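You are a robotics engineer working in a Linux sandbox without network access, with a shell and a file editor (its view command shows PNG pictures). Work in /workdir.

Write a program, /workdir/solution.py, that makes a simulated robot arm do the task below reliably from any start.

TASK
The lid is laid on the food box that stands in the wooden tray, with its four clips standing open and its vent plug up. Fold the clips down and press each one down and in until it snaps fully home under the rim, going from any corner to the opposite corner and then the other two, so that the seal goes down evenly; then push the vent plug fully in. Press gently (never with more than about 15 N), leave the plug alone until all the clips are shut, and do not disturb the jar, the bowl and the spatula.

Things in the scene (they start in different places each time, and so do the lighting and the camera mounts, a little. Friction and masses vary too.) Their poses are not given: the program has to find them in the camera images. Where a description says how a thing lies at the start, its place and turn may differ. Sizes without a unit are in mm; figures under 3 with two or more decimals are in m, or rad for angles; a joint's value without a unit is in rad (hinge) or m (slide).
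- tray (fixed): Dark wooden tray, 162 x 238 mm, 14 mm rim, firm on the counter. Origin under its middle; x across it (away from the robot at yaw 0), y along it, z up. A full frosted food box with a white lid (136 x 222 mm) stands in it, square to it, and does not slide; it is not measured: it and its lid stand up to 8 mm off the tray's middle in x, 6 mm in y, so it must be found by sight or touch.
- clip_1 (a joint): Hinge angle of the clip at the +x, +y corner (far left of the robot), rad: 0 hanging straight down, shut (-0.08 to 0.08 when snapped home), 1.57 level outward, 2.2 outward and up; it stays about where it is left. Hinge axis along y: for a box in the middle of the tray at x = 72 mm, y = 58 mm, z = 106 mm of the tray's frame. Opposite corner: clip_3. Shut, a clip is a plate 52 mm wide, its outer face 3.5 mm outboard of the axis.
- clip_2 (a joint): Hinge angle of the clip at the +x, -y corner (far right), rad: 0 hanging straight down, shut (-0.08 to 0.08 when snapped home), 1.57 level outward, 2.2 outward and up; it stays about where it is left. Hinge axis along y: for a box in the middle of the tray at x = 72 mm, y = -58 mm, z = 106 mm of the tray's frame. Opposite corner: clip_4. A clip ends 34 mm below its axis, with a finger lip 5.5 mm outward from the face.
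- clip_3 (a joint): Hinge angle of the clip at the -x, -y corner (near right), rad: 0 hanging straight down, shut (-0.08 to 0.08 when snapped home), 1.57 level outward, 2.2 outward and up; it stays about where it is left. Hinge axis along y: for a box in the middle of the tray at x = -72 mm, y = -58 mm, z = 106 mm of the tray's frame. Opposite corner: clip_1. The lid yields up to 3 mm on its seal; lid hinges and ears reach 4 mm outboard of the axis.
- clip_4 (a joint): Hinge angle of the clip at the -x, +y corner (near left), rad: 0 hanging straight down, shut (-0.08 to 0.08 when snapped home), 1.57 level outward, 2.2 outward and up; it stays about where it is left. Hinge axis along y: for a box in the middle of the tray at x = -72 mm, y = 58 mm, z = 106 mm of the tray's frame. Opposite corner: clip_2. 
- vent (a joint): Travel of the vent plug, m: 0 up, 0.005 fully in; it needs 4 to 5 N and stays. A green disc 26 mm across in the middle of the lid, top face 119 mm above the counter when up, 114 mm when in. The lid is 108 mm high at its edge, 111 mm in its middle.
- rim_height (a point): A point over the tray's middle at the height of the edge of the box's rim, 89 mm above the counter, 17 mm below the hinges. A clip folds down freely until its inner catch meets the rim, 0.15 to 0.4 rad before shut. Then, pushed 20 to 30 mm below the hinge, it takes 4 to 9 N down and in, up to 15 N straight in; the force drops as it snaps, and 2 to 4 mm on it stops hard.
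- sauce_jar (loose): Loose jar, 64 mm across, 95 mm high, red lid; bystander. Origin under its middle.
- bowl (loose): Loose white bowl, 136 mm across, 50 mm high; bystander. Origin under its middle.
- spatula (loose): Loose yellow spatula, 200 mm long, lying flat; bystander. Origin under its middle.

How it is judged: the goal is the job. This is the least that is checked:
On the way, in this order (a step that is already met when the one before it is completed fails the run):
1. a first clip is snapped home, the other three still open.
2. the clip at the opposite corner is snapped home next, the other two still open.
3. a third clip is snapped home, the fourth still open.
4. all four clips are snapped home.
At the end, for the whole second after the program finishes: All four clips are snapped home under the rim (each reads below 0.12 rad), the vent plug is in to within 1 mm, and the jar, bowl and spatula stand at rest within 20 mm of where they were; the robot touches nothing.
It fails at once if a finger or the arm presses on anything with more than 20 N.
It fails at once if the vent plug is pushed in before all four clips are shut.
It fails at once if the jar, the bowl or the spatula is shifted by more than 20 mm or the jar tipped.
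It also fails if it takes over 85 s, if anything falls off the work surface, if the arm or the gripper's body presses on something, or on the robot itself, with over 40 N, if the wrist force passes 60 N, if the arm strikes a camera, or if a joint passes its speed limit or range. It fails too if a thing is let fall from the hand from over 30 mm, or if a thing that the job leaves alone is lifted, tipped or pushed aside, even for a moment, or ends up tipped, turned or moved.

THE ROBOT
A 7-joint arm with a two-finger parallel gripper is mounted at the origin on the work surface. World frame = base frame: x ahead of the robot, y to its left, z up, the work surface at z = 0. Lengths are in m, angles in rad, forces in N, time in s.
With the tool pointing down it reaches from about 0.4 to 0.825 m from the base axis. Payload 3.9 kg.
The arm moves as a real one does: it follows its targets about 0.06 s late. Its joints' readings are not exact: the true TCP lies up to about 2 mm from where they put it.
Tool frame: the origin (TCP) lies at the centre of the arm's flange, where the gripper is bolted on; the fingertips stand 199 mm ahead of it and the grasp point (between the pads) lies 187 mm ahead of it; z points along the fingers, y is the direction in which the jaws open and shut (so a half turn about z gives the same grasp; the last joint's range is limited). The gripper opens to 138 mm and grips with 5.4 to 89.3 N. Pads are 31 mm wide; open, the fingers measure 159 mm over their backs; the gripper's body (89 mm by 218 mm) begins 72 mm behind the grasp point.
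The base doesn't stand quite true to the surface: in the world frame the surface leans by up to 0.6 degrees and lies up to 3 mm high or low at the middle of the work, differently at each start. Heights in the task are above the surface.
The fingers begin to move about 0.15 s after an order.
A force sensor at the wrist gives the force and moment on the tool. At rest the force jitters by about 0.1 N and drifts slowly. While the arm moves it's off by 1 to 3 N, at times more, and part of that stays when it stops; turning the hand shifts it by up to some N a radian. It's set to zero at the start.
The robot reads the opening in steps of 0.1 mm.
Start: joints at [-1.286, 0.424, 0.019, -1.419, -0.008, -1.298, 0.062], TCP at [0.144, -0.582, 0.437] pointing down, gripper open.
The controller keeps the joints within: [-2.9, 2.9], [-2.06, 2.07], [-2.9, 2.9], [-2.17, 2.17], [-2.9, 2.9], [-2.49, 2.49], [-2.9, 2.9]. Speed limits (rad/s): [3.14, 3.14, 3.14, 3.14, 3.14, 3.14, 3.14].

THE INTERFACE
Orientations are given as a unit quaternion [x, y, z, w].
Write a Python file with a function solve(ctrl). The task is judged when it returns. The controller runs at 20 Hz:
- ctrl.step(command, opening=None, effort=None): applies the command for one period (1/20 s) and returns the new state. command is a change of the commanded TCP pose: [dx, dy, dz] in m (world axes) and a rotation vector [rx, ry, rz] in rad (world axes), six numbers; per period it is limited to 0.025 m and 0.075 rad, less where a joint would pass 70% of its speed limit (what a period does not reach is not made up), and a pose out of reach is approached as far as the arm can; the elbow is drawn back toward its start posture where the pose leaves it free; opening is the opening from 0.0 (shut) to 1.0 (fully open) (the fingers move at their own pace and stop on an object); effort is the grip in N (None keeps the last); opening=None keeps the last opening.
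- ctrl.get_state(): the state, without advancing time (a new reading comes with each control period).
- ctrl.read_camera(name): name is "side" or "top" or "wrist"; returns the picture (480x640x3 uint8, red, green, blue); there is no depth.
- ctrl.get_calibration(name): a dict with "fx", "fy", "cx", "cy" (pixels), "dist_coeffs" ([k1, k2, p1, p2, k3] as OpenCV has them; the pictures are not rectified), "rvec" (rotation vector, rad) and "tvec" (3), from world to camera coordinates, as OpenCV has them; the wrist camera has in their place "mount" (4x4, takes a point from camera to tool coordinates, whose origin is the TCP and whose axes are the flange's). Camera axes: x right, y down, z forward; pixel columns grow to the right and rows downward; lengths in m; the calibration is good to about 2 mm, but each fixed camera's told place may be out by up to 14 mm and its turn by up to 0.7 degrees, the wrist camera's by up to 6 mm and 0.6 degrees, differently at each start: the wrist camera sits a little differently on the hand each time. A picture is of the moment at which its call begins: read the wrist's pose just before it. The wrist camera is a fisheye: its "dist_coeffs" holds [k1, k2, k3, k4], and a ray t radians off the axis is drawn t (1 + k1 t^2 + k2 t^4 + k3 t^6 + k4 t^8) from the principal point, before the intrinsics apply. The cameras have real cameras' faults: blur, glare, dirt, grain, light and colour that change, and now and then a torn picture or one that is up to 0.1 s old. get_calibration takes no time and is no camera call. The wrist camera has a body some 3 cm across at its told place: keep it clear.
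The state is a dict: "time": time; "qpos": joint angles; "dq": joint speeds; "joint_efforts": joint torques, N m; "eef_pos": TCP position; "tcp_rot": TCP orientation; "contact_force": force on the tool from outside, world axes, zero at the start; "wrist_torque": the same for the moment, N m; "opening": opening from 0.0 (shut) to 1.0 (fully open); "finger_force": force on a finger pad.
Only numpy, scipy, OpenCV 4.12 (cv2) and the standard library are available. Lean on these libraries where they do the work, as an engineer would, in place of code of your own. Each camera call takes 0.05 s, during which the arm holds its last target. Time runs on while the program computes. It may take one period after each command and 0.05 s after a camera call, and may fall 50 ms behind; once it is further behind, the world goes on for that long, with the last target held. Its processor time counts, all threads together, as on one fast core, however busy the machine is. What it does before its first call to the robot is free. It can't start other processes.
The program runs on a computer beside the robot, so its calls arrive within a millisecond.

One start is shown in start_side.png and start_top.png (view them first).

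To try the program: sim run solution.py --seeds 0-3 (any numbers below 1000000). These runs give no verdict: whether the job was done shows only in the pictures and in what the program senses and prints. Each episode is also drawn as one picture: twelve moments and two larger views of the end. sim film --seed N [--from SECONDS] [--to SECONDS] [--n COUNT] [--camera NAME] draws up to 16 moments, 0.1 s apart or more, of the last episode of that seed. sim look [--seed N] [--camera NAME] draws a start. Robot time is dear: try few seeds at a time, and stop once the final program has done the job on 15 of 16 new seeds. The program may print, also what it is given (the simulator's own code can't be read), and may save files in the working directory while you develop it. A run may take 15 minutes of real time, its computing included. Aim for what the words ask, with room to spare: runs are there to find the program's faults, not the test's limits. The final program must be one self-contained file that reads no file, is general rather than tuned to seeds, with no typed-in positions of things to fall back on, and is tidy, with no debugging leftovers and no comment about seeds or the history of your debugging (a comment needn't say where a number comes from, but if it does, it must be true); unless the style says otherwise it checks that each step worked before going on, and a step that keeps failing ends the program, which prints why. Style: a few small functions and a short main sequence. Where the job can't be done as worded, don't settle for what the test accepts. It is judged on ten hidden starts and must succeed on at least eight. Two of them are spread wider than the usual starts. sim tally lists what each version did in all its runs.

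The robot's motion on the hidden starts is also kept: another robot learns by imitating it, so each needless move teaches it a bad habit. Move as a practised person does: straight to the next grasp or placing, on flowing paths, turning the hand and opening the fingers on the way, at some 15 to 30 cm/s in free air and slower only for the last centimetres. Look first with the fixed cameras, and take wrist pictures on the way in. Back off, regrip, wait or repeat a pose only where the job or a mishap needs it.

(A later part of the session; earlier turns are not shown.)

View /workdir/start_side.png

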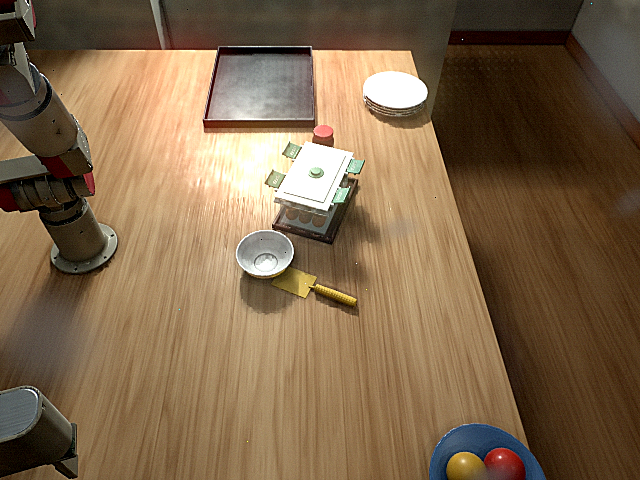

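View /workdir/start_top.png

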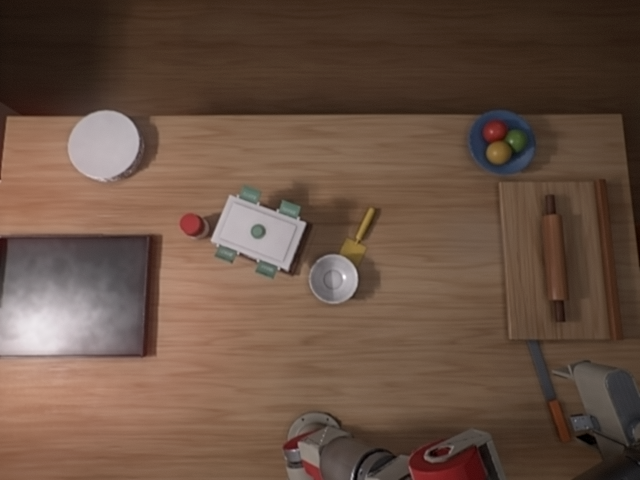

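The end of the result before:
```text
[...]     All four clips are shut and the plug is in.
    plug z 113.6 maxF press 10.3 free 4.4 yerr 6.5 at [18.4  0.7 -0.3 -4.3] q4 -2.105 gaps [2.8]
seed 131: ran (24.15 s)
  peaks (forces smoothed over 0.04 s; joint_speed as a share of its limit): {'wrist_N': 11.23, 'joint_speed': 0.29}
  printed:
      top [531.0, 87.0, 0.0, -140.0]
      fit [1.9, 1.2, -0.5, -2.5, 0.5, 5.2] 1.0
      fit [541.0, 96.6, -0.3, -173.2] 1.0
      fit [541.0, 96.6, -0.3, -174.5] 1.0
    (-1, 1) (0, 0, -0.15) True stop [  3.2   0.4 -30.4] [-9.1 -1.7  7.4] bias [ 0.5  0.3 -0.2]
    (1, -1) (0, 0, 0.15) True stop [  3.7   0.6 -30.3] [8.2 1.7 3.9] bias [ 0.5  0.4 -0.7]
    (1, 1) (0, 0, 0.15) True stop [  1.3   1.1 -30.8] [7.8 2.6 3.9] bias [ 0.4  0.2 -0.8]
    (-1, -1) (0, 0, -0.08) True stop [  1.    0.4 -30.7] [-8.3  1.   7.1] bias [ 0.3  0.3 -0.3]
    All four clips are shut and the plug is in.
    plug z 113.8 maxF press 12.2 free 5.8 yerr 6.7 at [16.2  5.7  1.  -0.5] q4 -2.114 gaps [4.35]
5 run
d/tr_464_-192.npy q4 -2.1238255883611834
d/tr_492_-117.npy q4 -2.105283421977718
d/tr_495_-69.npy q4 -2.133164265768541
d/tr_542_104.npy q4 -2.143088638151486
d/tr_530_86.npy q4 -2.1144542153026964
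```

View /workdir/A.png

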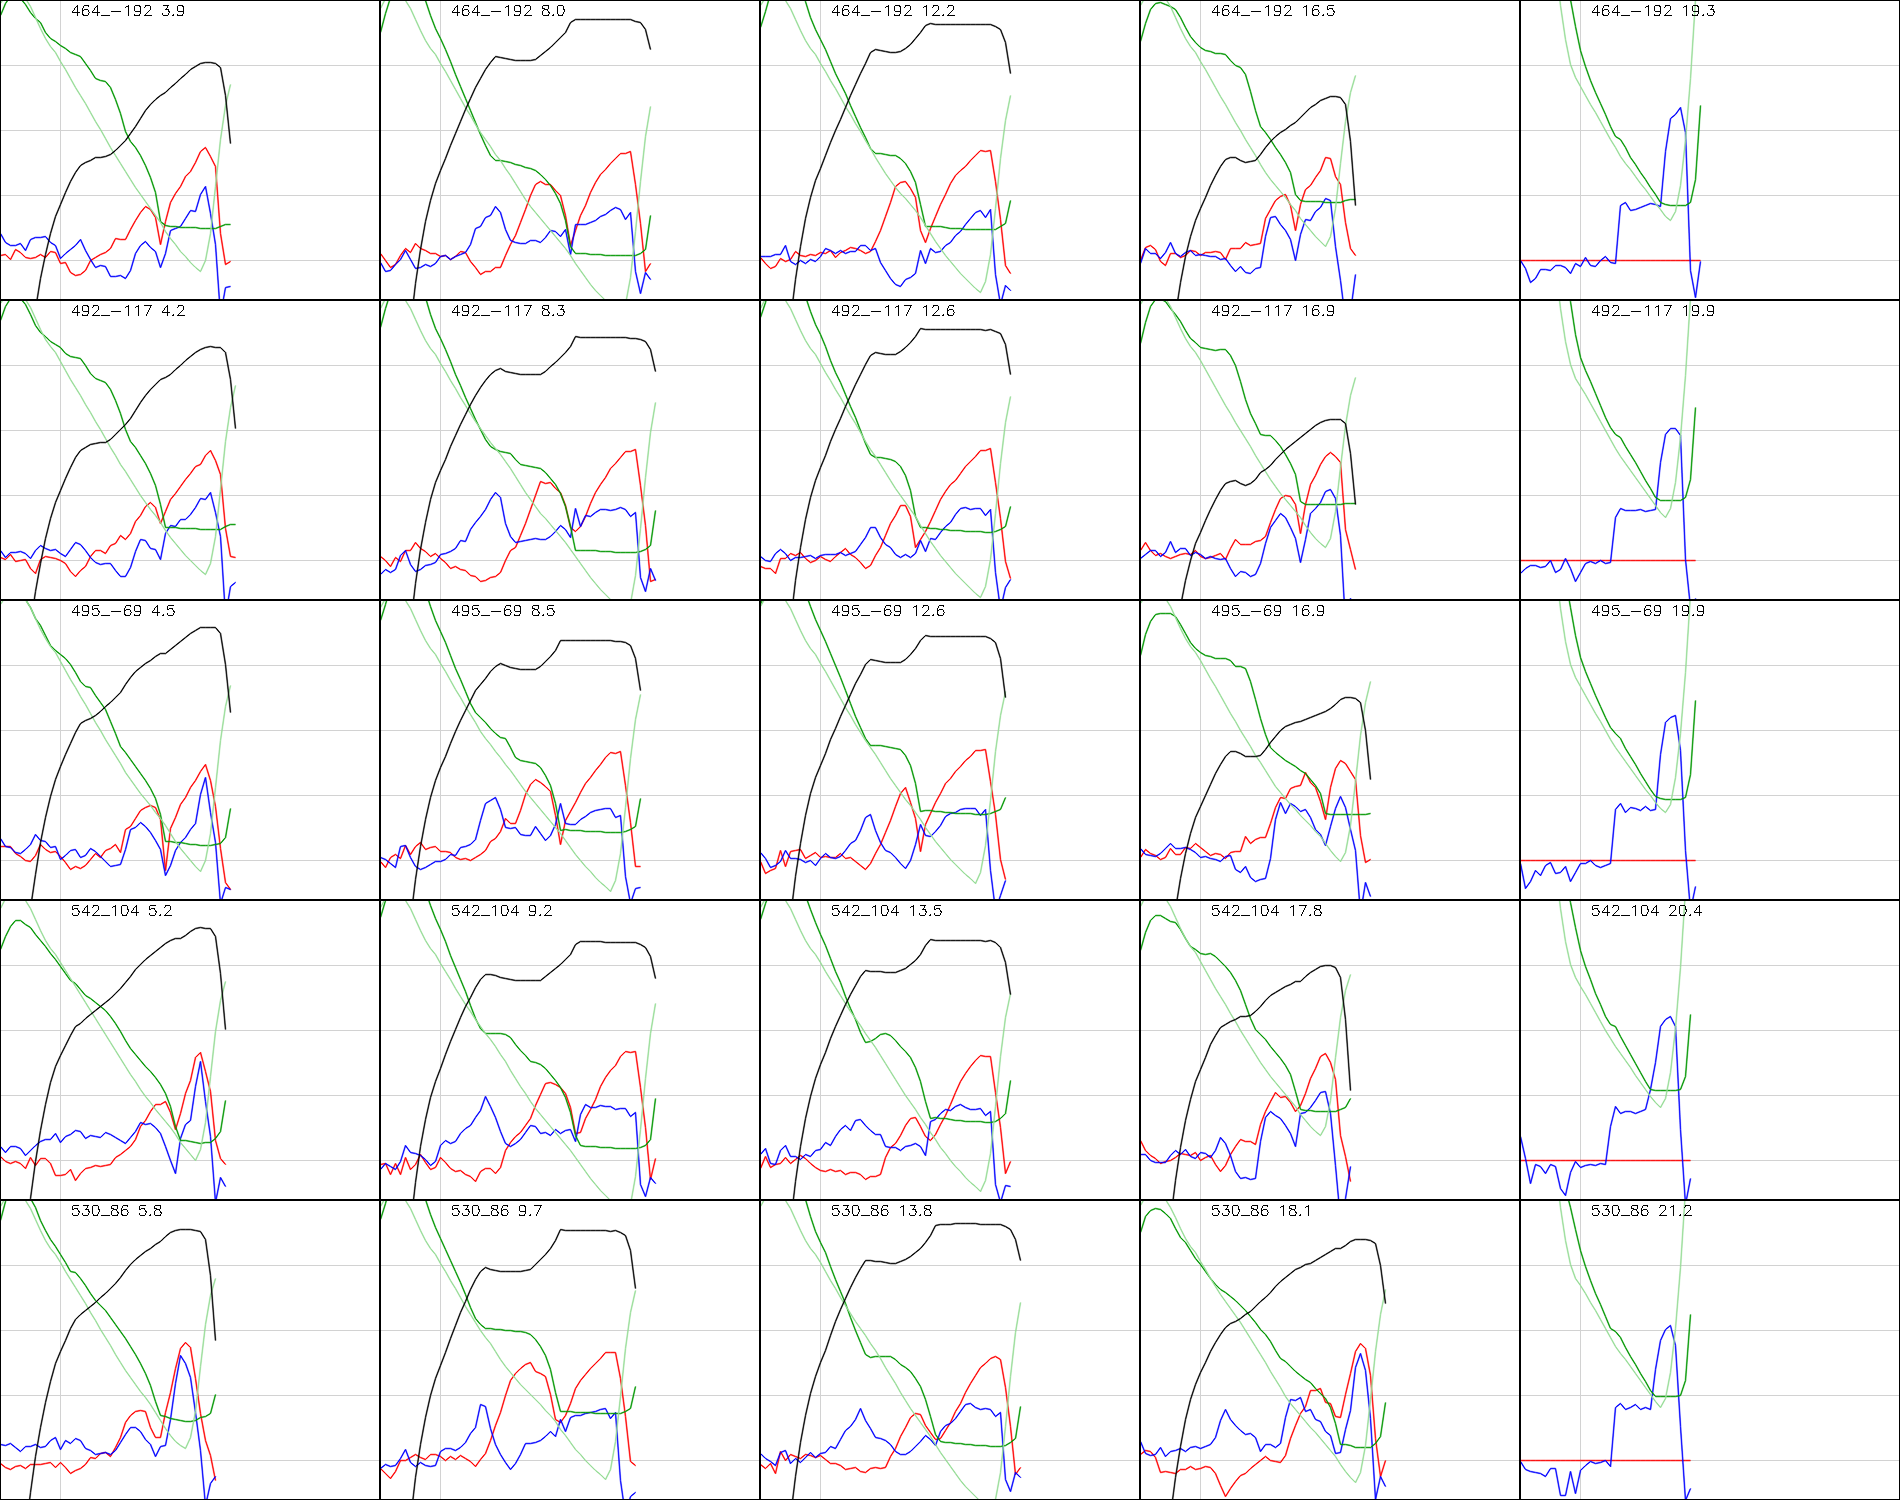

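```bash
cd /workdir; python3 -c "
import numpy as np
np.set_printoptions(precision=1,suppress=True,linewidth=190,threshold=100000)
for f,a,b in(('464_-192',5.5,6.8),):
  T=np.load('d/tr_%s.npy'%f);print(f)
  for r in T[(T[:,0]>a)&(T[:,0]<b)]: print('%.2f'%r[0],r[1:4]*1e3,r[4:7]*1e3,r[7:10],r[-1])"; sim film --seed 129 --from 15.5 --to 20 --n 8 --camera side
```

```text
464_-192
5.55 [-99.4 -57.9  82.4] [-90.3 -58.1  78.4] [ 0.3  0.2 -2.1] 0.0
5.60 [-101.   -57.9   88. ] [-90.3 -58.7  82.1] [ 0.2 -0.1 -2. ] 0.0
5.65 [-101.9  -57.9   94.9] [-92.1 -58.6  87.6] [ 3.   0.1 -1.5] 0.0
5.70 [-101.9  -57.9  102.8] [-97.6 -57.6  93.3] [ 0.2  1.  -1.7] 0.0
5.75 [-100.8  -57.9  111.3] [-103.1  -56.2  100.3] [-5.1  2.1  0.6] 0.0
5.80 [-98.6 -57.9 119.7] [-102.5  -56.1  108.4] [-1.5  1.5 -1.4] 0.0
5.85 [-95.6 -57.8 126.4] [-98.9 -56.4 117. ] [-0.9  0.3  0.3] 0.0
5.90 [-91.6 -56.9 131.3] [-94.9 -56.6 124.2] [-0.4  0.5  0.4] 0.0
5.95 [-86.1 -54.6 135.6] [-90.7 -56.5 129.3] [-0.6  0.5 -1.1] 0.0
6.00 [-79.3 -50.8 139.5] [-86.2 -56.5 134.2] [ 0. -0. -2.] 0.0
6.05 [-71.5 -45.9 143. ] [-81.1 -56.9 139.7] [-1.1 -0.6 -0.4] 0.0
6.10 [-62.9 -40.  146.2] [-75.1 -57.3 143.3] [ -4.6 -10.   -0.8] 0.0
6.15 [-54.1 -33.6 148.9] [-65.8 -51.1 146.8] [ 0.2 -0.6 -0.5] 0.0
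6.20 [-44.9 -27.  151.1] [-55.4 -42.1 149.9] [ 1.1  1.  -1.3] 0.0
6.25 [-35.6 -20.1 153. ] [-45.3 -33.9 152.1] [1.2 0.4 0.1] 0.0
6.30 [-25.8 -13.  154.4] [-34.9 -25.1 153.9] [ 0.4  0.3 -0.3] 0.0
6.35 [-15.7  -5.8 155.3] [-24.2 -15.6 155.3] [ 1.3  2.5 -0.8] 0.0
6.40 [ -5.2   1.4 155.6] [-14.2  -6.7 156.2] [-0.7  1.3 -0.1] 0.0
6.45 [  4.8   8.9 155.4] [ -3.9   2.2 156.5] [ 0.6  0.7 -1.1] 0.0
6.50 [ 14.   16.5 155. ] [  6.2  10.9 156.2] [ 1.   0.5 -0.6] 0.0
6.55 [ 22.5  23.9 154.3] [ 15.3  19.3 155.6] [ 0.8  1.5 -0.8] 0.0
6.60 [ 30.8  31.  153.5] [ 23.8  26.9 154.8] [ 1.3  0.7 -0.4] 0.0
6.65 [ 38.8  37.7 152.5] [ 31.9  33.9 153.9] [ 1.6  0.9 -1.2] 0.0
6.70 [ 46.7  43.7 151.3] [ 39.8  40.9 152.8] [ 0.6  1.1 -0.9] 0.0
6.75 [ 54.8  49.  149.9] [ 47.8  47.3 151.5] [-0.2  0.1 -0.6] 0.0
picture: /workdir/pics/part_1_129.png
```

View /workdir/pics/part_1_129.png

```bash
cd /workdir; cat solution.py
```

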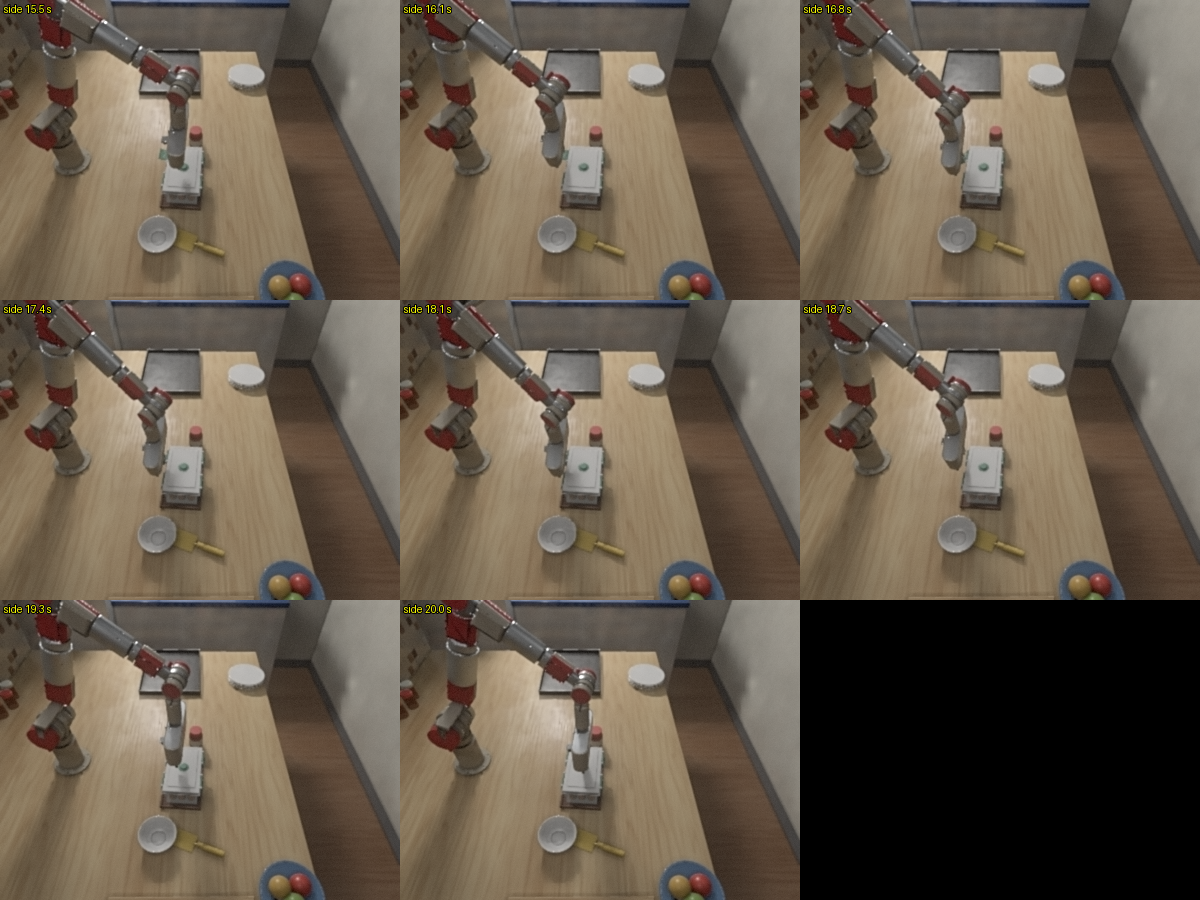

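```text
"""Shut the four clips of a food box, corner by opposite corner, then push its vent plug in.

The top camera finds the box roughly. The wrist camera, re-calibrated on the open fingers, fixes
it to a millimetre or two. The shut fingertips then fold and press each clip under force control.
"""
import cv2
import numpy as np
from scipy.interpolate import PchipInterpolator
from scipy.ndimage import gaussian_filter1d, map_coordinates
from scipy.optimize import least_squares
from scipy.spatial.transform import Rotation as R

DT = 0.05
TIP = np.array([0, 0, 0.199])           # fingertips in the tool frame
HALF_PAD, HALF_TIP = 0.0155, 0.010      # half size of the shut tips along tool x and y
SHOULDER = np.array([0, 0, 0.234])
WRIST = np.array([0, 0, -0.144])        # wrist centre in the tool frame
SPAN = (0.444, 0.890)                   # shoulder-to-wrist distances that the elbow allows

# The box frame lies on the counter under the plug: x across the lid, y along it.
LID = (0.068, 0.111, 0.108)
HINGE = np.array([0.072, 0.058, 0.106])
PLUG_UP, PLUG_IN = 0.119, 0.114
FACE = 0.0035                           # a shut clip's face, outboard of its hinge
CLIP_NAMES = {(1, 1): "clip_1", (1, -1): "clip_2", (-1, -1): "clip_3", (-1, 1): "clip_4"}

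PLAN_CORNER, PLAN_CELL, PLAN_SIZE = np.array([0.24, -0.54]), 0.003, (240, 360)

# Way of the fingertips' inner edge round a hinge: outboard, up, speed.
FOLD = [(-0.006, 0.040, 0.16), (0.007, 0.030, 0.09), (0.016, 0.018, 0.08),
        (0.021, 0.003, 0.08), (0.021, -0.010, 0.06), (0.016, -0.020, 0.015)]
FREE_SPEED, PRESS_SPEED, ACCELERATION = 0.28, 0.014, 0.6
LEVERS = np.array([1, 1, 1, 0.15, 0.3, 0.3])    # weighs a pose's angles against its lengths
DOWN_FORCE = 4.5                        # squeezes the seal while a clip is pushed in
HOME_FORCE = 9.0                        # proves that a clip or the plug is against its stop
MAX_FORCE, BUMP_FORCE = 13.0, 16.0
TRIES = 3


class Failure(Exception):
    """A step that could not be done."""


# ---------------------------------------------------------------- seeing

def frame(rot, pos):
    T = np.eye(4)
    T[:3, :3], T[:3, 3] = rot.as_matrix(), pos
    return T


def box_frame(box):
    """box is (x, y, z, yaw)."""
    return frame(R.from_rotvec([0, 0, box[3]]), box[:3])


def intrinsics(cal):
    return np.array([[cal["fx"], 0, cal["cx"]], [0, cal["fy"], cal["cy"]], [0, 0, 1]])


def fisheye(cal, to_camera, points):
    p = points @ to_camera[:3, :3].T + to_camera[:3, 3]
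    rays = (p[:, :2] / p[:, 2:])[None]
    return cv2.fisheye.distortPoints(rays, intrinsics(cal), cal["dist_coeffs"])[0]


def outline(segments):
    """Sample (start, end, count, toward the dark side) segments: points, tangents, dark sides."""
    rows = [(p, np.subtract(b, a) / np.linalg.norm(np.subtract(b, a)), dark)
            for a, b, count, dark in segments for p in np.linspace(a, b, count)]
    return [np.array(column, float) for column in zip(*rows)]


def finger_outline():
    """The open fingers' silhouette as the wrist camera sees it, in the tool frame."""
    x, y, z = 0.0143, 0.070, TIP[2]
    return outline([edge for s in (-1, 1) for edge in (
        ((x, s * 0.073, z), (x, s * 0.075, z), 3, (-1, 0, -1)),
        ((x - 0.005, s * y, z), (0.005 - x, s * y, z), 8, (0, s, -1)),
        ((-x, s * y, z - 0.005), (-x, s * y, z - 0.028), 8, (1, s, 0)),
        ((x, s * 0.079, z - 0.005), (x, s * 0.081, z - 0.05), 8, (-1, -s, 0)))])


def lid_outline():
    """The stretches of the lid's edge that no clip hides, in the box frame."""
    x, y, z = LID
    return outline([edge for s in (-1, 1) for edge in (
        ((0.008 - x, s * y, z), (x - 0.008, s * y, z), 16, (0, s, 0)),
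        ((s * x, -0.017, z), (s * x, 0.017, z), 8, (s, 0, 0)),
        ((s * x, 0.098, z), (s * x, 0.106, z), 3, (s, 0, 0)),
        ((s * x, -0.098, z), (s * x, -0.106, z), 3, (s, 0, 0)))])


def plan_view(ctrl):
    """The top picture laid flat at lid height over the arm's reach: (lightness, greenness)."""
    cal = ctrl.get_calibration("top")
    rot = R.from_rotvec(cal["rvec"]).as_matrix()
    to_camera = np.c_[rot[:, :2] * PLAN_CELL, rot @ [*PLAN_CORNER, LID[2]] + cal["tvec"]]
    maps = cv2.initUndistortRectifyMap(intrinsics(cal), cal["dist_coeffs"],
                                       np.linalg.inv(to_camera), np.eye(3), PLAN_SIZE, cv2.CV_32FC1)
    plan = cv2.remap(ctrl.read_camera("top"), *maps, cv2.INTER_LINEAR).astype(np.float32)
    red, green, blue = cv2.split(np.log(cv2.GaussianBlur(plan, (5, 5), 1) + 10))
    return blue, green - red


def plug_candidates(light, green):
    """The few places that are most clearly both darker and greener than their surroundings."""
    def excess(plan):
        return np.maximum(cv2.GaussianBlur(plan, (0, 0), 2) - cv2.GaussianBlur(plan, (0, 0), 7), 0)

    response = np.sqrt(excess(-light)) * excess(green)
    rows, columns = np.nonzero((response == cv2.dilate(response, np.ones((9, 9)))) & (response > 0))
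    best = np.argsort(-response[rows, columns])[:20]
    return PLAN_CORNER + PLAN_CELL * np.c_[columns, rows][best]


def box_likeness(light, green, centre, yaws):
    """For each yaw, up to 1: is there a light lid with green clips round this centre?"""
    def read(plan, points):
        at = np.exp(1j * yaws)[:, None] * (points[:, :2] @ [1, 1j]) + complex(*(centre - PLAN_CORNER))
        return map_coordinates(plan, np.array([at.imag, at.real]) / PLAN_CELL, order=1)

    edge, _, out = lid_outline()
    lid = read(light, edge - 0.006 * out) - read(light, edge + 0.006 * out)
    clips = np.array(list(CLIP_NAMES)) * (HINGE[:2] + [0.014, 0])
    clips = np.hstack([read(green, clips) - read(green, clips + [0, y]) for y in (-0.04, 0.04)])
    return (np.tanh(lid / 0.2).mean(1) + np.tanh(clips / 0.15).mean(1)) / 2


def find_box(ctrl):
    """Rough box pose from the top camera."""
    yaws = np.radians(np.arange(-90, 90, 2))
    for _ in range(6):
        light, green = plan_view(ctrl)
        centres = plug_candidates(light, green)
        scores = np.array([box_likeness(light, green, centre, yaws) for centre in centres])
        if np.max(scores, initial=0) > 0.5:
            i, j = np.unravel_index(scores.argmax(), scores.shape)
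            return np.r_[centres[i], 0, yaws[j]]
    raise Failure("the top camera does not show the lid with its open clips")


def nearest_edges(gray, pixels, normals, reach):
    """The steepest fall in brightness along each normal, within reach pixels."""
    steps = np.arange(-reach, reach + 0.1, 0.25)
    lines = pixels[:, None] + steps[:, None] * normals[:, None]
    before, after = (map_coordinates(gray, (lines + d * normals[:, None]).T[::-1], order=1,
                                     mode="nearest").T for d in (-1, 1))
    fall = before - after
    weight = np.maximum(fall - 0.8 * fall.max(1, keepdims=True), 0) + 1e-9
    weight *= np.abs(steps - steps[fall.argmax(1), None]) < 2.5
    return weight @ steps / weight.sum(1)


def fit_outline(channel, project, model, guess, spread, reaches):
    """Adjust guess until project(guess, model) lies on edges. Also gives the share that does."""
    points, along, dark = model
    gray = cv2.GaussianBlur(channel.astype(np.float32), (9, 9), 1.3)
    x = np.zeros(len(guess))
    for reach in reaches:
        at = guess + x * spread
        pixels = project(at, points)
        normals = (project(at, points + 1e-3 * along) - pixels) @ [[0, 1], [-1, 0]]
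        normals *= np.sum(normals * (project(at, points + 1e-3 * dark) - pixels), 1)[:, None]
        normals /= np.linalg.norm(normals, axis=1)[:, None]
        slope = np.transpose([np.sum((project(at + d, points) - pixels) * normals, 1) * 100
                              for d in np.diag(spread / 100)])
        A = np.r_[slope, 0.7 * np.eye(len(x))]
        b = np.r_[nearest_edges(gray, pixels, normals, reach) + slope @ x, np.zeros(len(x))]
        fit = least_squares(lambda v: A @ v - b, x, lambda v: A.copy(), loss="soft_l1",
                            f_scale=0.5, ftol=1e-3)
        x = fit.x
    return guess + x * spread, np.mean(np.abs(fit.fun[:len(points)]) < 1.2)


def find_mount(ctrl):
    """The wrist camera's true place on the hand, from where it sees the open fingers."""
    cal = ctrl.get_calibration("wrist")
    mount = lambda p: cal["mount"] @ frame(R.from_rotvec(p[3:]), p[:3])
    project = lambda p, points: fisheye(cal, np.linalg.inv(mount(p)), points)
    for _ in range(8):
        shift, share = fit_outline(ctrl.read_camera("wrist")[..., 0], project, finger_outline(),
                                   np.zeros(6), np.repeat([0.003, 0.005], 3), (12, 6, 3))
        if share > 0.7:
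            return mount(shift)
    raise Failure("the wrist camera does not make out the fingers")


def refine_box(ctrl, mount, box):
    """Fit the lid's outline in wrist pictures, each from the last fit, until two agree."""
    cal, last = ctrl.get_calibration("wrist"), None
    for _ in range(10):
        state = ctrl.get_state()
        image = ctrl.read_camera("wrist")
        to_camera = np.linalg.inv(frame(R.from_quat(state["tcp_rot"]), state["eef_pos"]) @ mount)
        project = lambda p, points: fisheye(cal, to_camera @ box_frame(p), points)
        seen, share = fit_outline(image[..., 2], project, lid_outline(), box,
                                  np.array([0.02, 0.02, 0.005, 0.05]), (32, 10, 3))
        if share > 0.75 and abs(seen[2]) < 0.01:
            if last is not None and np.linalg.norm(seen[:3] - last[:3]) < 0.0015:
                return (seen + last) / 2
            last = seen
        if share > 0.4:
            box = seen * [1, 1, 0, 1]
    raise Failure("the wrist camera does not make out the lid")


# ---------------------------------------------------------------- moving

def hand_rotation(yaw, lean, tilt):
    """Fingers down, jaws along the box; the wrist leant along the box and tilted across it."""
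    return R.from_euler("ZXY", [yaw, lean, tilt]) * R.from_rotvec([np.pi, 0, 0])


def timed_path(way):
    """One pose per period along a rounded curve by (pose, speed) pairs, starting from rest."""
    def distances(poses):
        return np.r_[0, np.cumsum(np.linalg.norm(np.diff(poses * LEVERS, axis=0), axis=1) + 1e-9)]

    poses, speeds = (np.array(column) for column in zip(*way))
    knots, n = distances(poses), 250
    u = np.linspace(0, knots[-1], n)
    curve = PchipInterpolator(knots, poses)(u)
    curve = np.pad(curve, ((n, n), (0, 0)), "reflect", reflect_type="odd")
    curve = gaussian_filter1d(curve, min(0.006 / u[1], n / 10), axis=0)[n:-n]
    s = distances(curve)
    bend = np.linalg.norm(np.gradient(np.gradient(curve * LEVERS, s, axis=0), s, axis=0), axis=1)
    limit = np.minimum(np.interp(u, knots, speeds ** 2), 1.5 * ACCELERATION / (bend + 1e-6))
    limit[0] = 0
    speed = np.sqrt(np.min(limit + 2 * ACCELERATION * np.abs(s - s[:, None]), axis=1))
    t = np.r_[0, np.cumsum(2 * np.diff(s) / (speed[1:] + speed[:-1]))]
    return PchipInterpolator(t, curve)(np.linspace(0, t[-1], int(t[-1] / DT) + 2)[1:])


class Hand:
    """Commands the shut fingertips by poses (x, y, z, yaw, lean, tilt) in the box frame."""

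    def __init__(self, ctrl, box):
        self.ctrl, self.bias = ctrl, np.zeros(3)
        self.rebase(box)

    def rebase(self, box):
        """Take up a new box pose, and the resting hand's measured pose as the commanded one."""
        self.origin, self.turn = box[:3], R.from_rotvec([0, 0, box[3]])
        self.state = self.ctrl.get_state()
        rot = self.turn.inv() * R.from_quat(self.state["tcp_rot"]) * hand_rotation(0, 0, 0).inv()
        self.pose = np.r_[self.tip(), rot.as_euler("ZXY")]

    def tip(self):
        tip = self.state["eef_pos"] + R.from_quat(self.state["tcp_rot"]).apply(TIP)
        return self.turn.inv().apply(tip - self.origin)

    def force(self):
        return self.turn.inv().apply(self.state["contact_force"] - self.bias)

    def flange(self, pose):
        rot = self.turn * hand_rotation(*pose[3:])
        return self.origin + self.turn.apply(pose[:3]) - rot.apply(TIP), rot

    def slack(self, pose):
        """How far inside the arm's reach a pose lies."""
        pos, rot = self.flange(pose)
        span = np.linalg.norm(pos + rot.apply(WRIST) - SHOULDER)
        return min(span - SPAN[0], SPAN[1] - span)

    def step(self, pose):
        (pos0, rot0), (pos1, rot1) = self.flange(self.pose), self.flange(pose)
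        self.state = self.ctrl.step(np.r_[pos1 - pos0, (rot1 * rot0.inv()).as_rotvec()], 0.0)
        self.pose = np.array(pose)

    def nudge(self, velocity):
        self.step(self.pose + np.r_[velocity, 0, 0, 0] * DT)

    def follow(self, way):
        """Flow through (pose, speed) pairs, and zero the force sensor on the last stretch."""
        readings = []
        for pose in timed_path([(self.pose, way[0][1])] + way):
            self.step(pose)
            readings.append(self.state["contact_force"])
            if len(readings) > 4 and np.linalg.norm(self.force()) > BUMP_FORCE:
                raise Failure("the hand met something on its way")
        self.bias = np.median(readings[-20:], axis=0)


# ---------------------------------------------------------------- the job

def clip_pose(clip, angles, outboard, up):
    """The pose that puts the fingertips' inner edge at a place beside a clip's hinge."""
    side = clip[0]
    edge = HINGE * [*clip, 1] + [side * outboard, 0, up + HALF_TIP * abs(np.sin(angles[1]))]
    return np.r_[edge + hand_rotation(*angles).apply([side * HALF_PAD, 0, 0]), angles]


def plug_pose(up):
    return np.array([0, 0, PLUG_UP + up, 0, 0, 0])


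def clip_angles(hand, clip):
    """Tilt the hand clear of the hinge; where reach is short, tilt less and lean sideways."""
    best, chosen = -np.inf, None
    for tilt, lean in ((0.15, 0), (0.08, 0), (0.08, 0.15), (0.04, 0.2), (0.04, 0.3), (0, 0.33)):
        for angles in ((0, lean, clip[0] * tilt), (0, -lean, clip[0] * tilt)):
            slack = min(hand.slack(clip_pose(clip, angles, *spot[:2])) for spot in FOLD[-3:])
            if slack > best:
                best, chosen = slack, angles
        if best >= 0:
            break
    return chosen


def clip_order(hand):
    """Corner, opposite corner, the other two; begun so that the hand leans over no open clip."""
    y = 1 if clip_angles(hand, (-1, -1))[1] < 0 else -1
    return [(-1, y), (1, -y), (1, y), (-1, -y)]


def approach(hand, clip):
    """Swing round the base to a spot over a near clip, from which the whole lid is in view."""
    start, end = hand.pose, clip_pose(clip, clip_angles(hand, clip), -0.012, 0.068)
    base = hand.turn.inv().apply(-hand.origin)[:2]
    a, b = (complex(*(pose[:2] - base)) for pose in (start, end))
    way = []
    for share in np.linspace(0, 1, 7)[1:-1]:
        pose, swung = start + share * (end - start), a * (b / a) ** share
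        pose[:2] = base + [swung.real, swung.imag]
        way.append((pose, FREE_SPEED))
    hand.follow(way + [(end, 0)])
    hand.step(end)


def cross_over(way_out, way_in):
    """Join two ways by an arch over the plug and the open clips."""
    if not way_out:
        return way_in
    top = (way_out[-1][0] + way_in[0][0]) / 2
    top[2] = max(way_out[-1][0][2], way_in[0][0][2]) + 0.012
    return way_out + [(top, FREE_SPEED)] + way_in


def press_speed(force):
    """Slower as the force grows, since the arm is late in stopping."""
    return PRESS_SPEED * (1 - 0.75 * np.linalg.norm(force) / MAX_FORCE)


def press_clip(hand, clip, angles):
    """Press a folded clip down and in. True once it stands against its stop, hanging shut."""
    side, hinge = clip[0], clip_pose(clip, angles, 0, 0)[:3]
    places, pushes, snapped = [], [], False
    for _ in range(int(6 / DT)):
        force, (outboard, _, up) = hand.force(), (hand.tip() - hinge) * [side, 1, 1]
        load = np.linalg.norm(force)
        places.append(outboard)
        pushes.append(side * force[0])
        snapped |= len(places) > 4 and pushes[-4] > 3 and places[-4] - outboard > 0.0013
        stopped = len(places) > 4 and np.ptp(places[-4:]) < 0.00025 and outboard < FACE + 0.004
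        if stopped and load > HOME_FORCE and (snapped or force[2] > 3):
            return True
        if load > MAX_FORCE or outboard < FACE - 0.008:
            return stopped
        # Sink onto the finger lip, but never so deep as to slip off its end.
        floor = np.interp(outboard, [0.007, FOLD[-1][0]], [-0.032, -0.024])
        sink = min(0.003 * (DOWN_FORCE - force[2]), 4 * max(up - floor, 0))
        fastest = np.interp(outboard, [0.004, 0.008], [0.005, PRESS_SPEED])
        hand.nudge([-side * press_speed(force), 0, -np.clip(sink, -fastest, fastest)])
    return False


def shut_clip(hand, clip, way_out):
    """Leave by way_out, fold a clip and snap it home. Returns the way out from that clip."""
    angles = clip_angles(hand, clip)
    place = lambda spots: [(clip_pose(clip, angles, out, up), speed) for out, up, speed in spots]
    way = cross_over(way_out, place(FOLD))
    for _ in range(TRIES):
        hand.follow(way)
        shut = press_clip(hand, clip, angles)
        up = hand.pose[2] - clip_pose(clip, angles, 0, 0)[2]
        release = place([(0.010, up + 0.001, 0.08)])
        if shut:
            return release + place([(0.015, -0.008, 0.16), (0.008, 0.020, 0.2)])
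        print(CLIP_NAMES[clip], "did not snap home")
        way = release + place(FOLD[-1:])
    hand.follow(release + place([(0.030, -0.015, 0.1), (0.030, 0.050, 0)]))
    raise Failure(f"{CLIP_NAMES[clip]} is not home after {TRIES} tries")


def push_plug(hand, way_out):
    """Leave by way_out, push the plug down until it stops, and lift the hand clear."""
    way = cross_over(way_out, [(plug_pose(0.018), 0.10), (plug_pose(0.004), PRESS_SPEED)])
    for limit in (HOME_FORCE, MAX_FORCE):
        hand.follow(way)
        while hand.force()[2] < limit and hand.pose[2] > PLUG_IN - 0.012:
            hand.nudge([0, 0, -press_speed(hand.force())])
        seated = hand.force()[2] >= limit and hand.tip()[2] < PLUG_IN + 0.003
        if seated:
            break
        way = [(plug_pose(0.005), 0.03)]
    hand.follow([(plug_pose(0.03), 0.2), (plug_pose(0.06), 0)])
    if not seated:
        raise Failure("the vent plug did not reach its stop")


def solve(ctrl):
    try:
        box = find_box(ctrl)
        mount = find_mount(ctrl)
        hand = Hand(ctrl, box)
        clips = clip_order(hand)
        approach(hand, clips[0])
        hand.rebase(refine_box(ctrl, mount, box))
        way_out = []
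        for clip in clips:
            way_out = shut_clip(hand, clip, way_out)
        push_plug(hand, way_out)
        print("All four clips are shut and the plug is in.")
    except Failure as failure:
        print("Stopped:", failure)
```

```bash
cd /workdir; python3 - <<'E'
s=open('solution.py').read()
def rep(a,b):
    global s
    assert a in s,a
    s=s.replace(a,b)
rep('''        readings = []
''','''        readings, bumps = [], 0
''')
rep('''            if len(readings) > 4 and np.linalg.norm(self.force()) > BUMP_FORCE:
''','''            bumps = bumps + 1 if np.linalg.norm(self.force()) > BUMP_FORCE else 0
            if bumps > 1:
''')
rep("np.median(readings[-20:], axis=0)","np.median(readings[len(readings) // 2:][-20:], axis=0)")
rep('''        if stopped and load > HOME_FORCE and (snapped or force[2] > 3):
''','''        # A snap too light to feel takes a firmer push, down as well as in, to prove.
        firm = load > HOME_FORCE + 1.5 and force[2] > 3
        if stopped and (firm or snapped and load > HOME_FORCE):
''')
rep("PLAN_CORNER, PLAN_CELL, PLAN_SIZE =","# The grid on which the top picture is searched: first cell's (x, y), cell size, cell counts.\nPLAN_CORNER, PLAN_CELL, PLAN_SIZE =")
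rep('''        at = np.exp(1j * yaws)[:, None] * (points[:, :2] @ [1, 1j]) + complex(*(centre - PLAN_CORNER))
''','''        turned = np.exp(1j * yaws)[:, None] * (points[:, :2] @ [1, 1j])
        at = turned + complex(*(centre - PLAN_CORNER))
''')
rep('''    clips = np.hstack([read(green, clips) - read(green, clips + [0, y]) for y in (-0.04, 0.04)])
    return (np.tanh(lid / 0.2).mean(1) + np.tanh(clips / 0.15).mean(1)) / 2''','''    tabs = np.hstack([read(green, clips) - read(green, clips + [0, y]) for y in (-0.04, 0.04)])
    return (np.tanh(lid / 0.2).mean(1) + np.tanh(tabs / 0.15).mean(1)) / 2''')
open('solution.py','w').write(s)
E
sim run solution.py --seeds 2000-2007 | grep -v printed
```

```text
seed 2000: ran (23.25 s)
  peaks (forces smoothed over 0.04 s; joint_speed as a share of its limit): {'wrist_N': 11.32, 'joint_speed': 0.3}
    All four clips are shut and the plug is in.
seed 2001: ran (23.2 s)
  peaks (forces smoothed over 0.04 s; joint_speed as a share of its limit): {'wrist_N': 11.64, 'joint_speed': 0.31}
    All four clips are shut and the plug is in.
seed 2002: ran (23.65 s)
  peaks (forces smoothed over 0.04 s; joint_speed as a share of its limit): {'wrist_N': 12.12, 'joint_speed': 0.33}
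    All four clips are shut and the plug is in.
seed 2003: ran (23.85 s)
  peaks (forces smoothed over 0.04 s; joint_speed as a share of its limit): {'wrist_N': 11.85, 'joint_speed': 0.34}
    All four clips are shut and the plug is in.
seed 2004: ran (23.3 s)
  peaks (forces smoothed over 0.04 s; joint_speed as a share of its limit): {'wrist_N': 11.32, 'joint_speed': 0.28}
    All four clips are shut and the plug is in.
seed 2005: ran (24.2 s)
  peaks (forces smoothed over 0.04 s; joint_speed as a share of its limit): {'wrist_N': 11.08, 'joint_speed': 0.26}
    All four clips are shut and the plug is in.
seed 2006: ran (22.95 s)
  peaks (forces smoothed over 0.04 s; joint_speed as a share of its limit): {'wrist_N': 11.21, 'joint_speed': 0.34}
    All four clips are shut and the plug is in.
seed 2007: ran (23.11 s, 0.06 s of it while the program computed)
  peaks (forces smoothed over 0.04 s; joint_speed as a share of its limit): {'wrist_N': 11.83, 'joint_speed': 0.28}
    All four clips are shut and the plug is in.
seed 2000 drawn, picture: /workdir/pics/film_79_2000.png
seed 2001 drawn, picture: /workdir/pics/film_79_2001.png
seed 2002 drawn, picture: /workdir/pics/film_79_2002.png
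seed 2003 drawn, picture: /workdir/pics/film_79_2003.png
seed 2004 drawn, picture: /workdir/pics/film_79_2004.png
seed 2005 drawn, picture: /workdir/pics/film_79_2005.png
seed 2006 drawn, picture: /workdir/pics/film_79_2006.png
seed 2007 drawn, picture: /workdir/pics/film_79_2007.png
8 run
```

```bash
cd /workdir; sim run solution.py --seeds 2008-2015 | grep -v -e printed -e drawn; python3 -c "
import cv2,glob,numpy as np
F=sorted(glob.glob('pics/film_*_20[01]?.png'),key=lambda f:f[-8:]);L=[];M=[]
for f in F:
    i=cv2.imread(f);L.append(cv2.resize(i[825:965,180:420],None,fx=2,fy=2,interpolation=cv2.INTER_CUBIC))
    a=i[30:190,70:230];b=i[480:640,970:1130];M.append(cv2.resize(np.hstack([a,b]),None,fx=1.5,fy=1.5,interpolation=cv2.INTER_CUBIC))
for n,X in(('A',L),('B',M)): cv2.imwrite(n+'.png',np.vstack([np.hstack(X[k:k+4]) for k in range(0,16,4)]))"; sim tally | tail -8
```

View /workdir/A.png

View /workdir/B.png

```text
seed 2008: ran (22.9 s, 0.05 s of it while the program computed)
  peaks (forces smoothed over 0.04 s; joint_speed as a share of its limit): {'wrist_N': 12.54, 'joint_speed': 0.31}
    All four clips are shut and the plug is in.
seed 2009: ran (23.22 s, 0.07 s of it while the program computed)
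  peaks (forces smoothed over 0.04 s; joint_speed as a share of its limit): {'wrist_N': 11.64, 'joint_speed': 0.35}
    All four clips are shut and the plug is in.
seed 2010: ran (22.8 s)
  peaks (forces smoothed over 0.04 s; joint_speed as a share of its limit): {'wrist_N': 10.95, 'joint_speed': 0.32}
    All four clips are shut and the plug is in.
seed 2011: ran (23.57 s, 0.07 s of it while the program computed)
  peaks (forces smoothed over 0.04 s; joint_speed as a share of its limit): {'wrist_N': 9.81, 'joint_speed': 0.35}
    All four clips are shut and the plug is in.
seed 2012: ran (22.7 s)
  peaks (forces smoothed over 0.04 s; joint_speed as a share of its limit): {'wrist_N': 11.66, 'joint_speed': 0.33}
    All four clips are shut and the plug is in.
seed 2013: ran (22.4 s)
  peaks (forces smoothed over 0.04 s; joint_speed as a share of its limit): {'wrist_N': 10.49, 'joint_speed': 0.29}
    All four clips are shut and the plug is in.
seed 2014: ran (22.55 s)
  peaks (forces smoothed over 0.04 s; joint_speed as a share of its limit): {'wrist_N': 9.72, 'joint_speed': 0.34}
    All four clips are shut and the plug is in.
seed 2015: ran (23.35 s)
  peaks (forces smoothed over 0.04 s; joint_speed as a share of its limit): {'wrist_N': 10.31, 'joint_speed': 0.31}
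    All four clips are shut and the plug is in.
8 run
version 3, ex2.py: 8 runs, on seeds 1-8; peak wrist force 8 N, highest fall 0 mm, largest shift of a thing to be left alone 0 mm
version 4, solution.py: 2 runs, on seeds 2-3; peak wrist force 16 N, highest fall 0 mm, largest shift of a thing to be left alone 0 mm
version 5, dev.py: 3 runs, on seeds 1,4-5; peak wrist force 14 N, highest fall 0 mm, largest shift of a thing to be left alone 0 mm
version 6, dev.py: 6 runs, on seeds 10-15; peak wrist force 12 N, highest fall 0 mm, largest shift of a thing to be left alone 0 mm
version 7, dev.py: 3 runs, on seeds 10,13-14; peak wrist force 14 N, highest fall 0 mm, largest shift of a thing to be left alone 0 mm
version 8, dev2.py: 32 runs, on seeds 100-131; peak wrist force 3 N, highest fall 0 mm, largest shift of a thing to be left alone 0 mm
version 9, dev.py: 5 runs, on seeds 103,121,123,129,131; peak wrist force 11 N, highest fall 0 mm, largest shift of a thing to be left alone 0 mm
version 10, solution.py as it stands: 16 runs, on seeds 2000-2015; peak wrist force 12 N, highest fall 0 mm, largest shift of a thing to be left alone 0 mm
```

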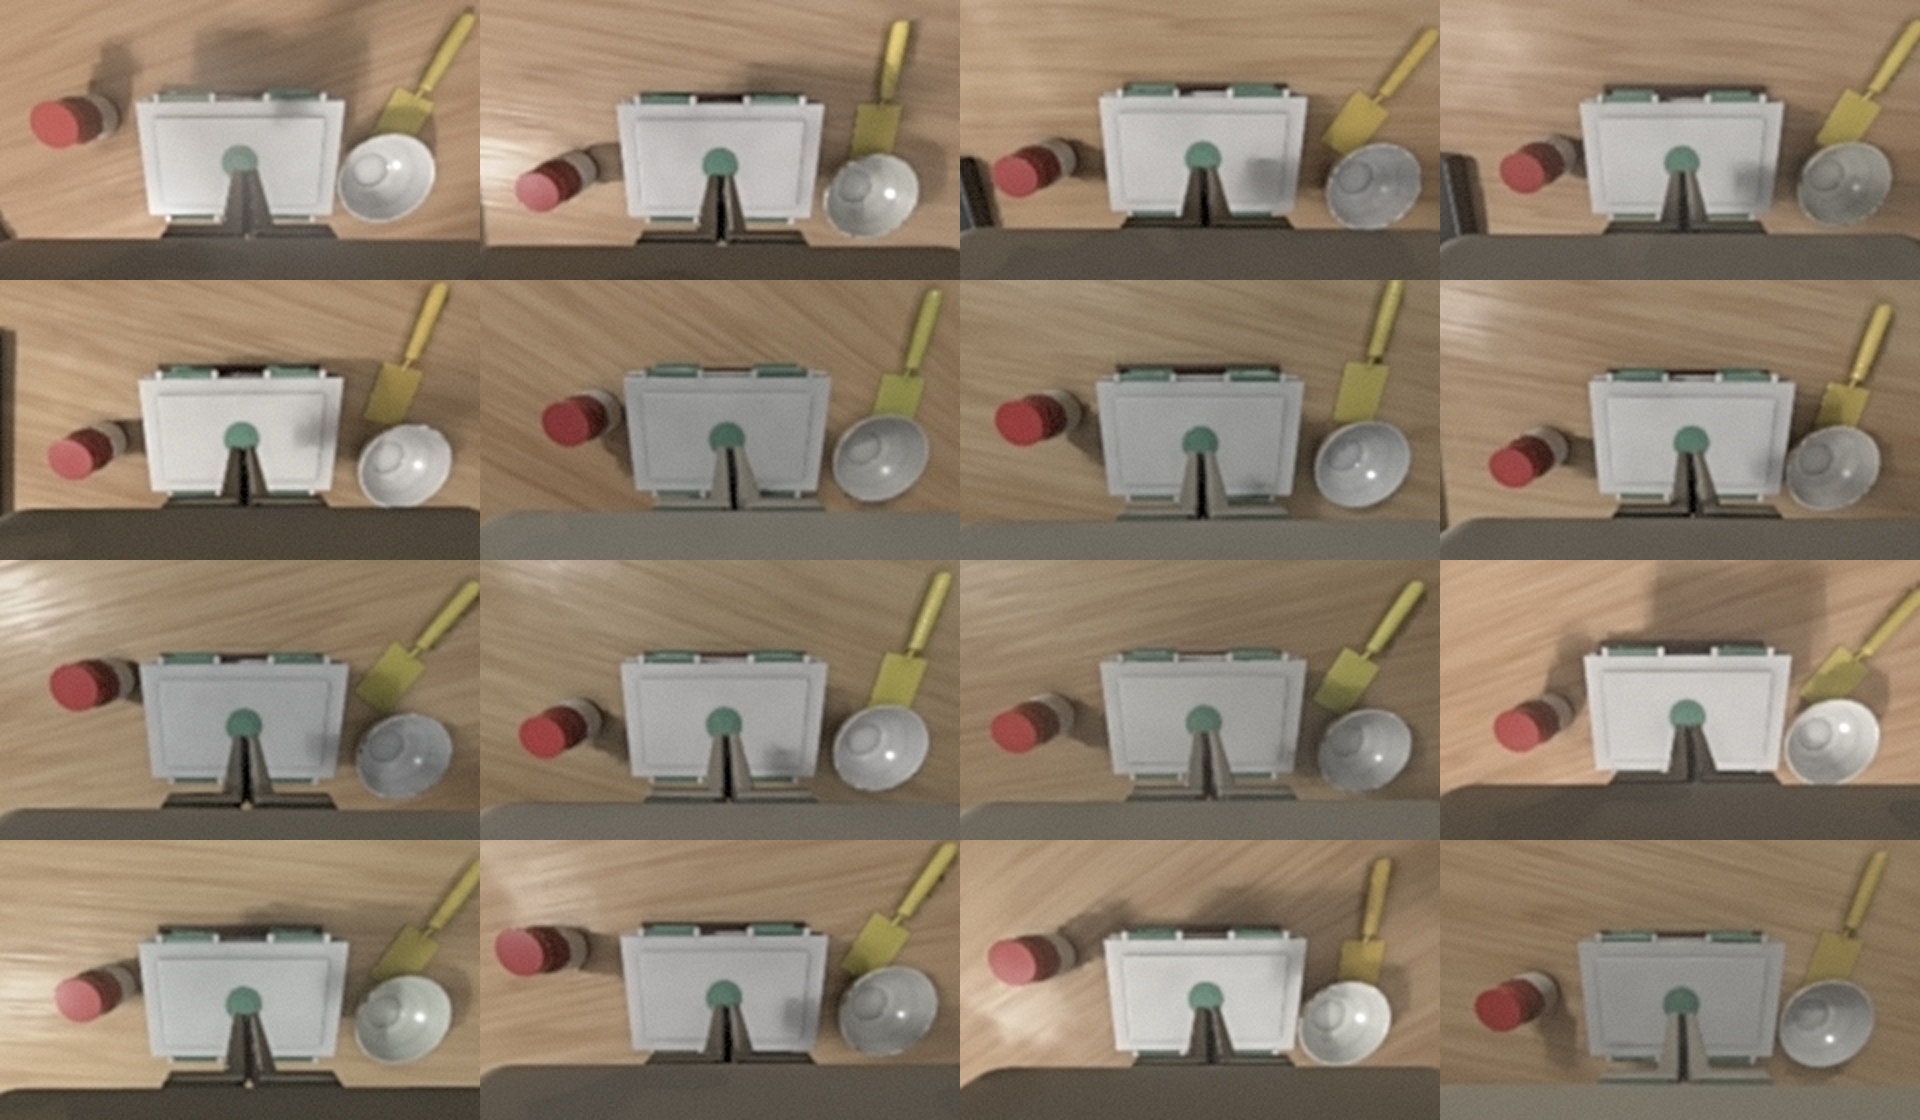

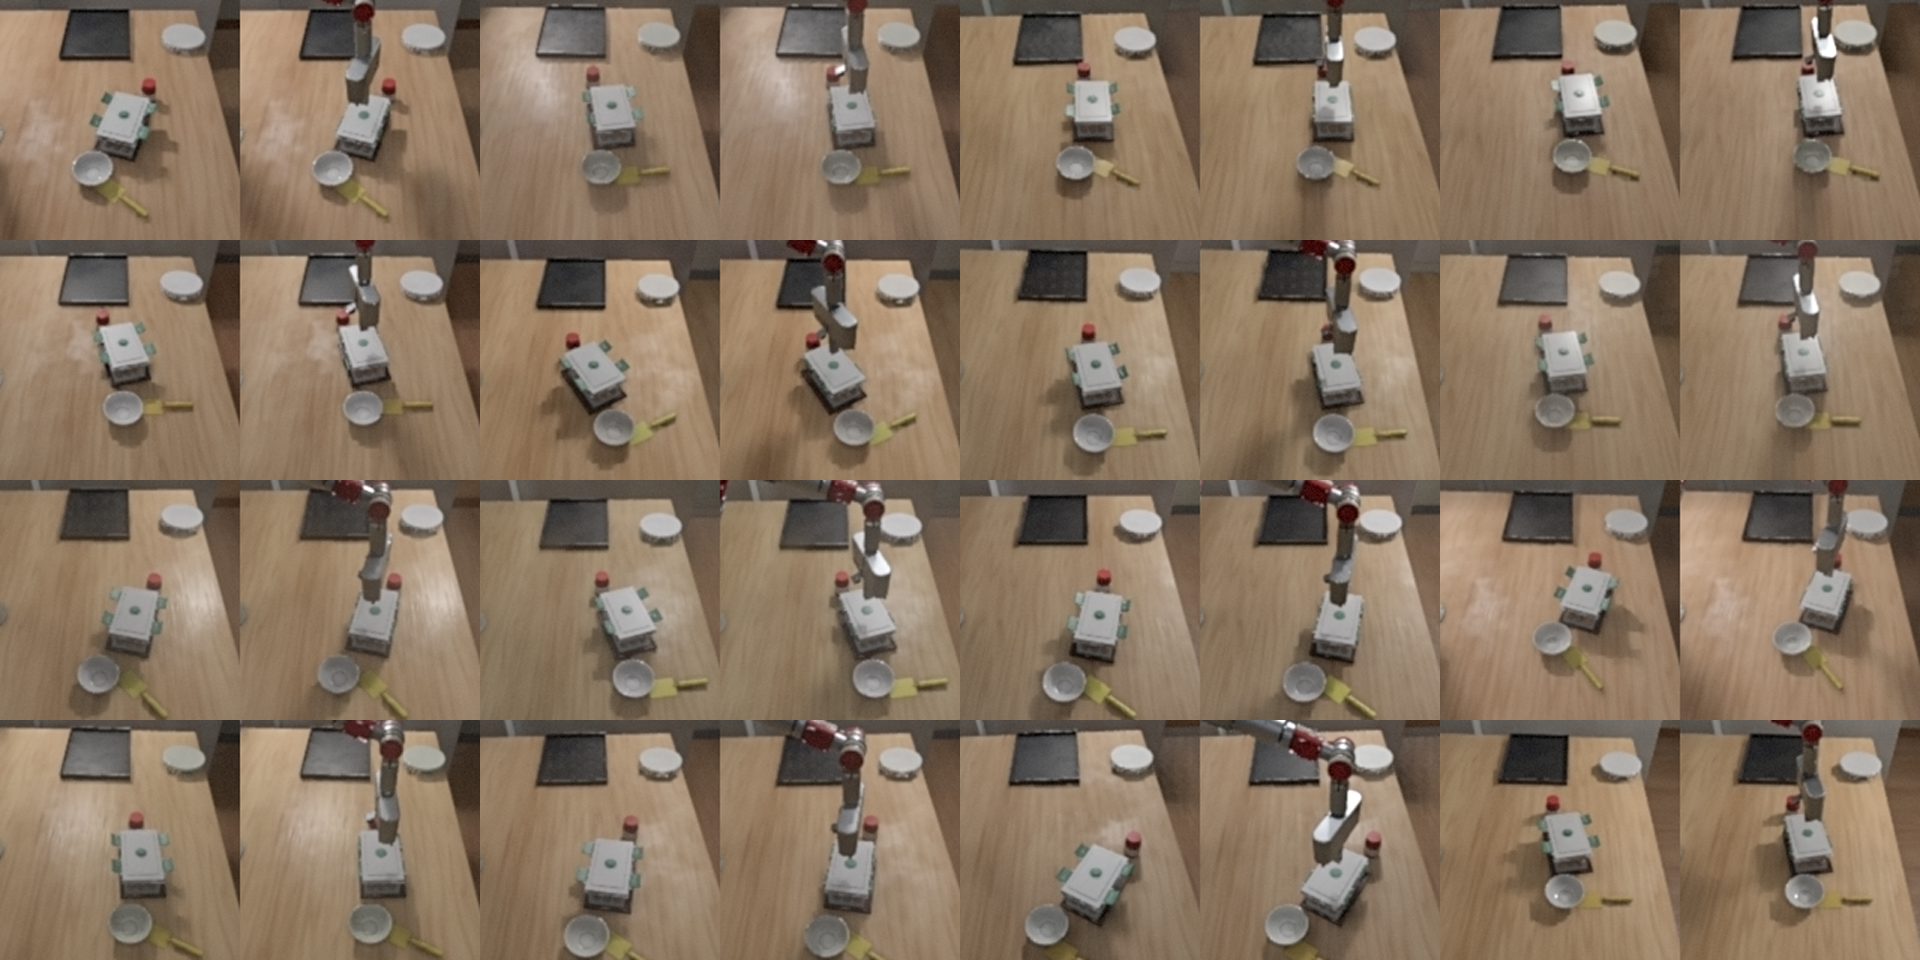

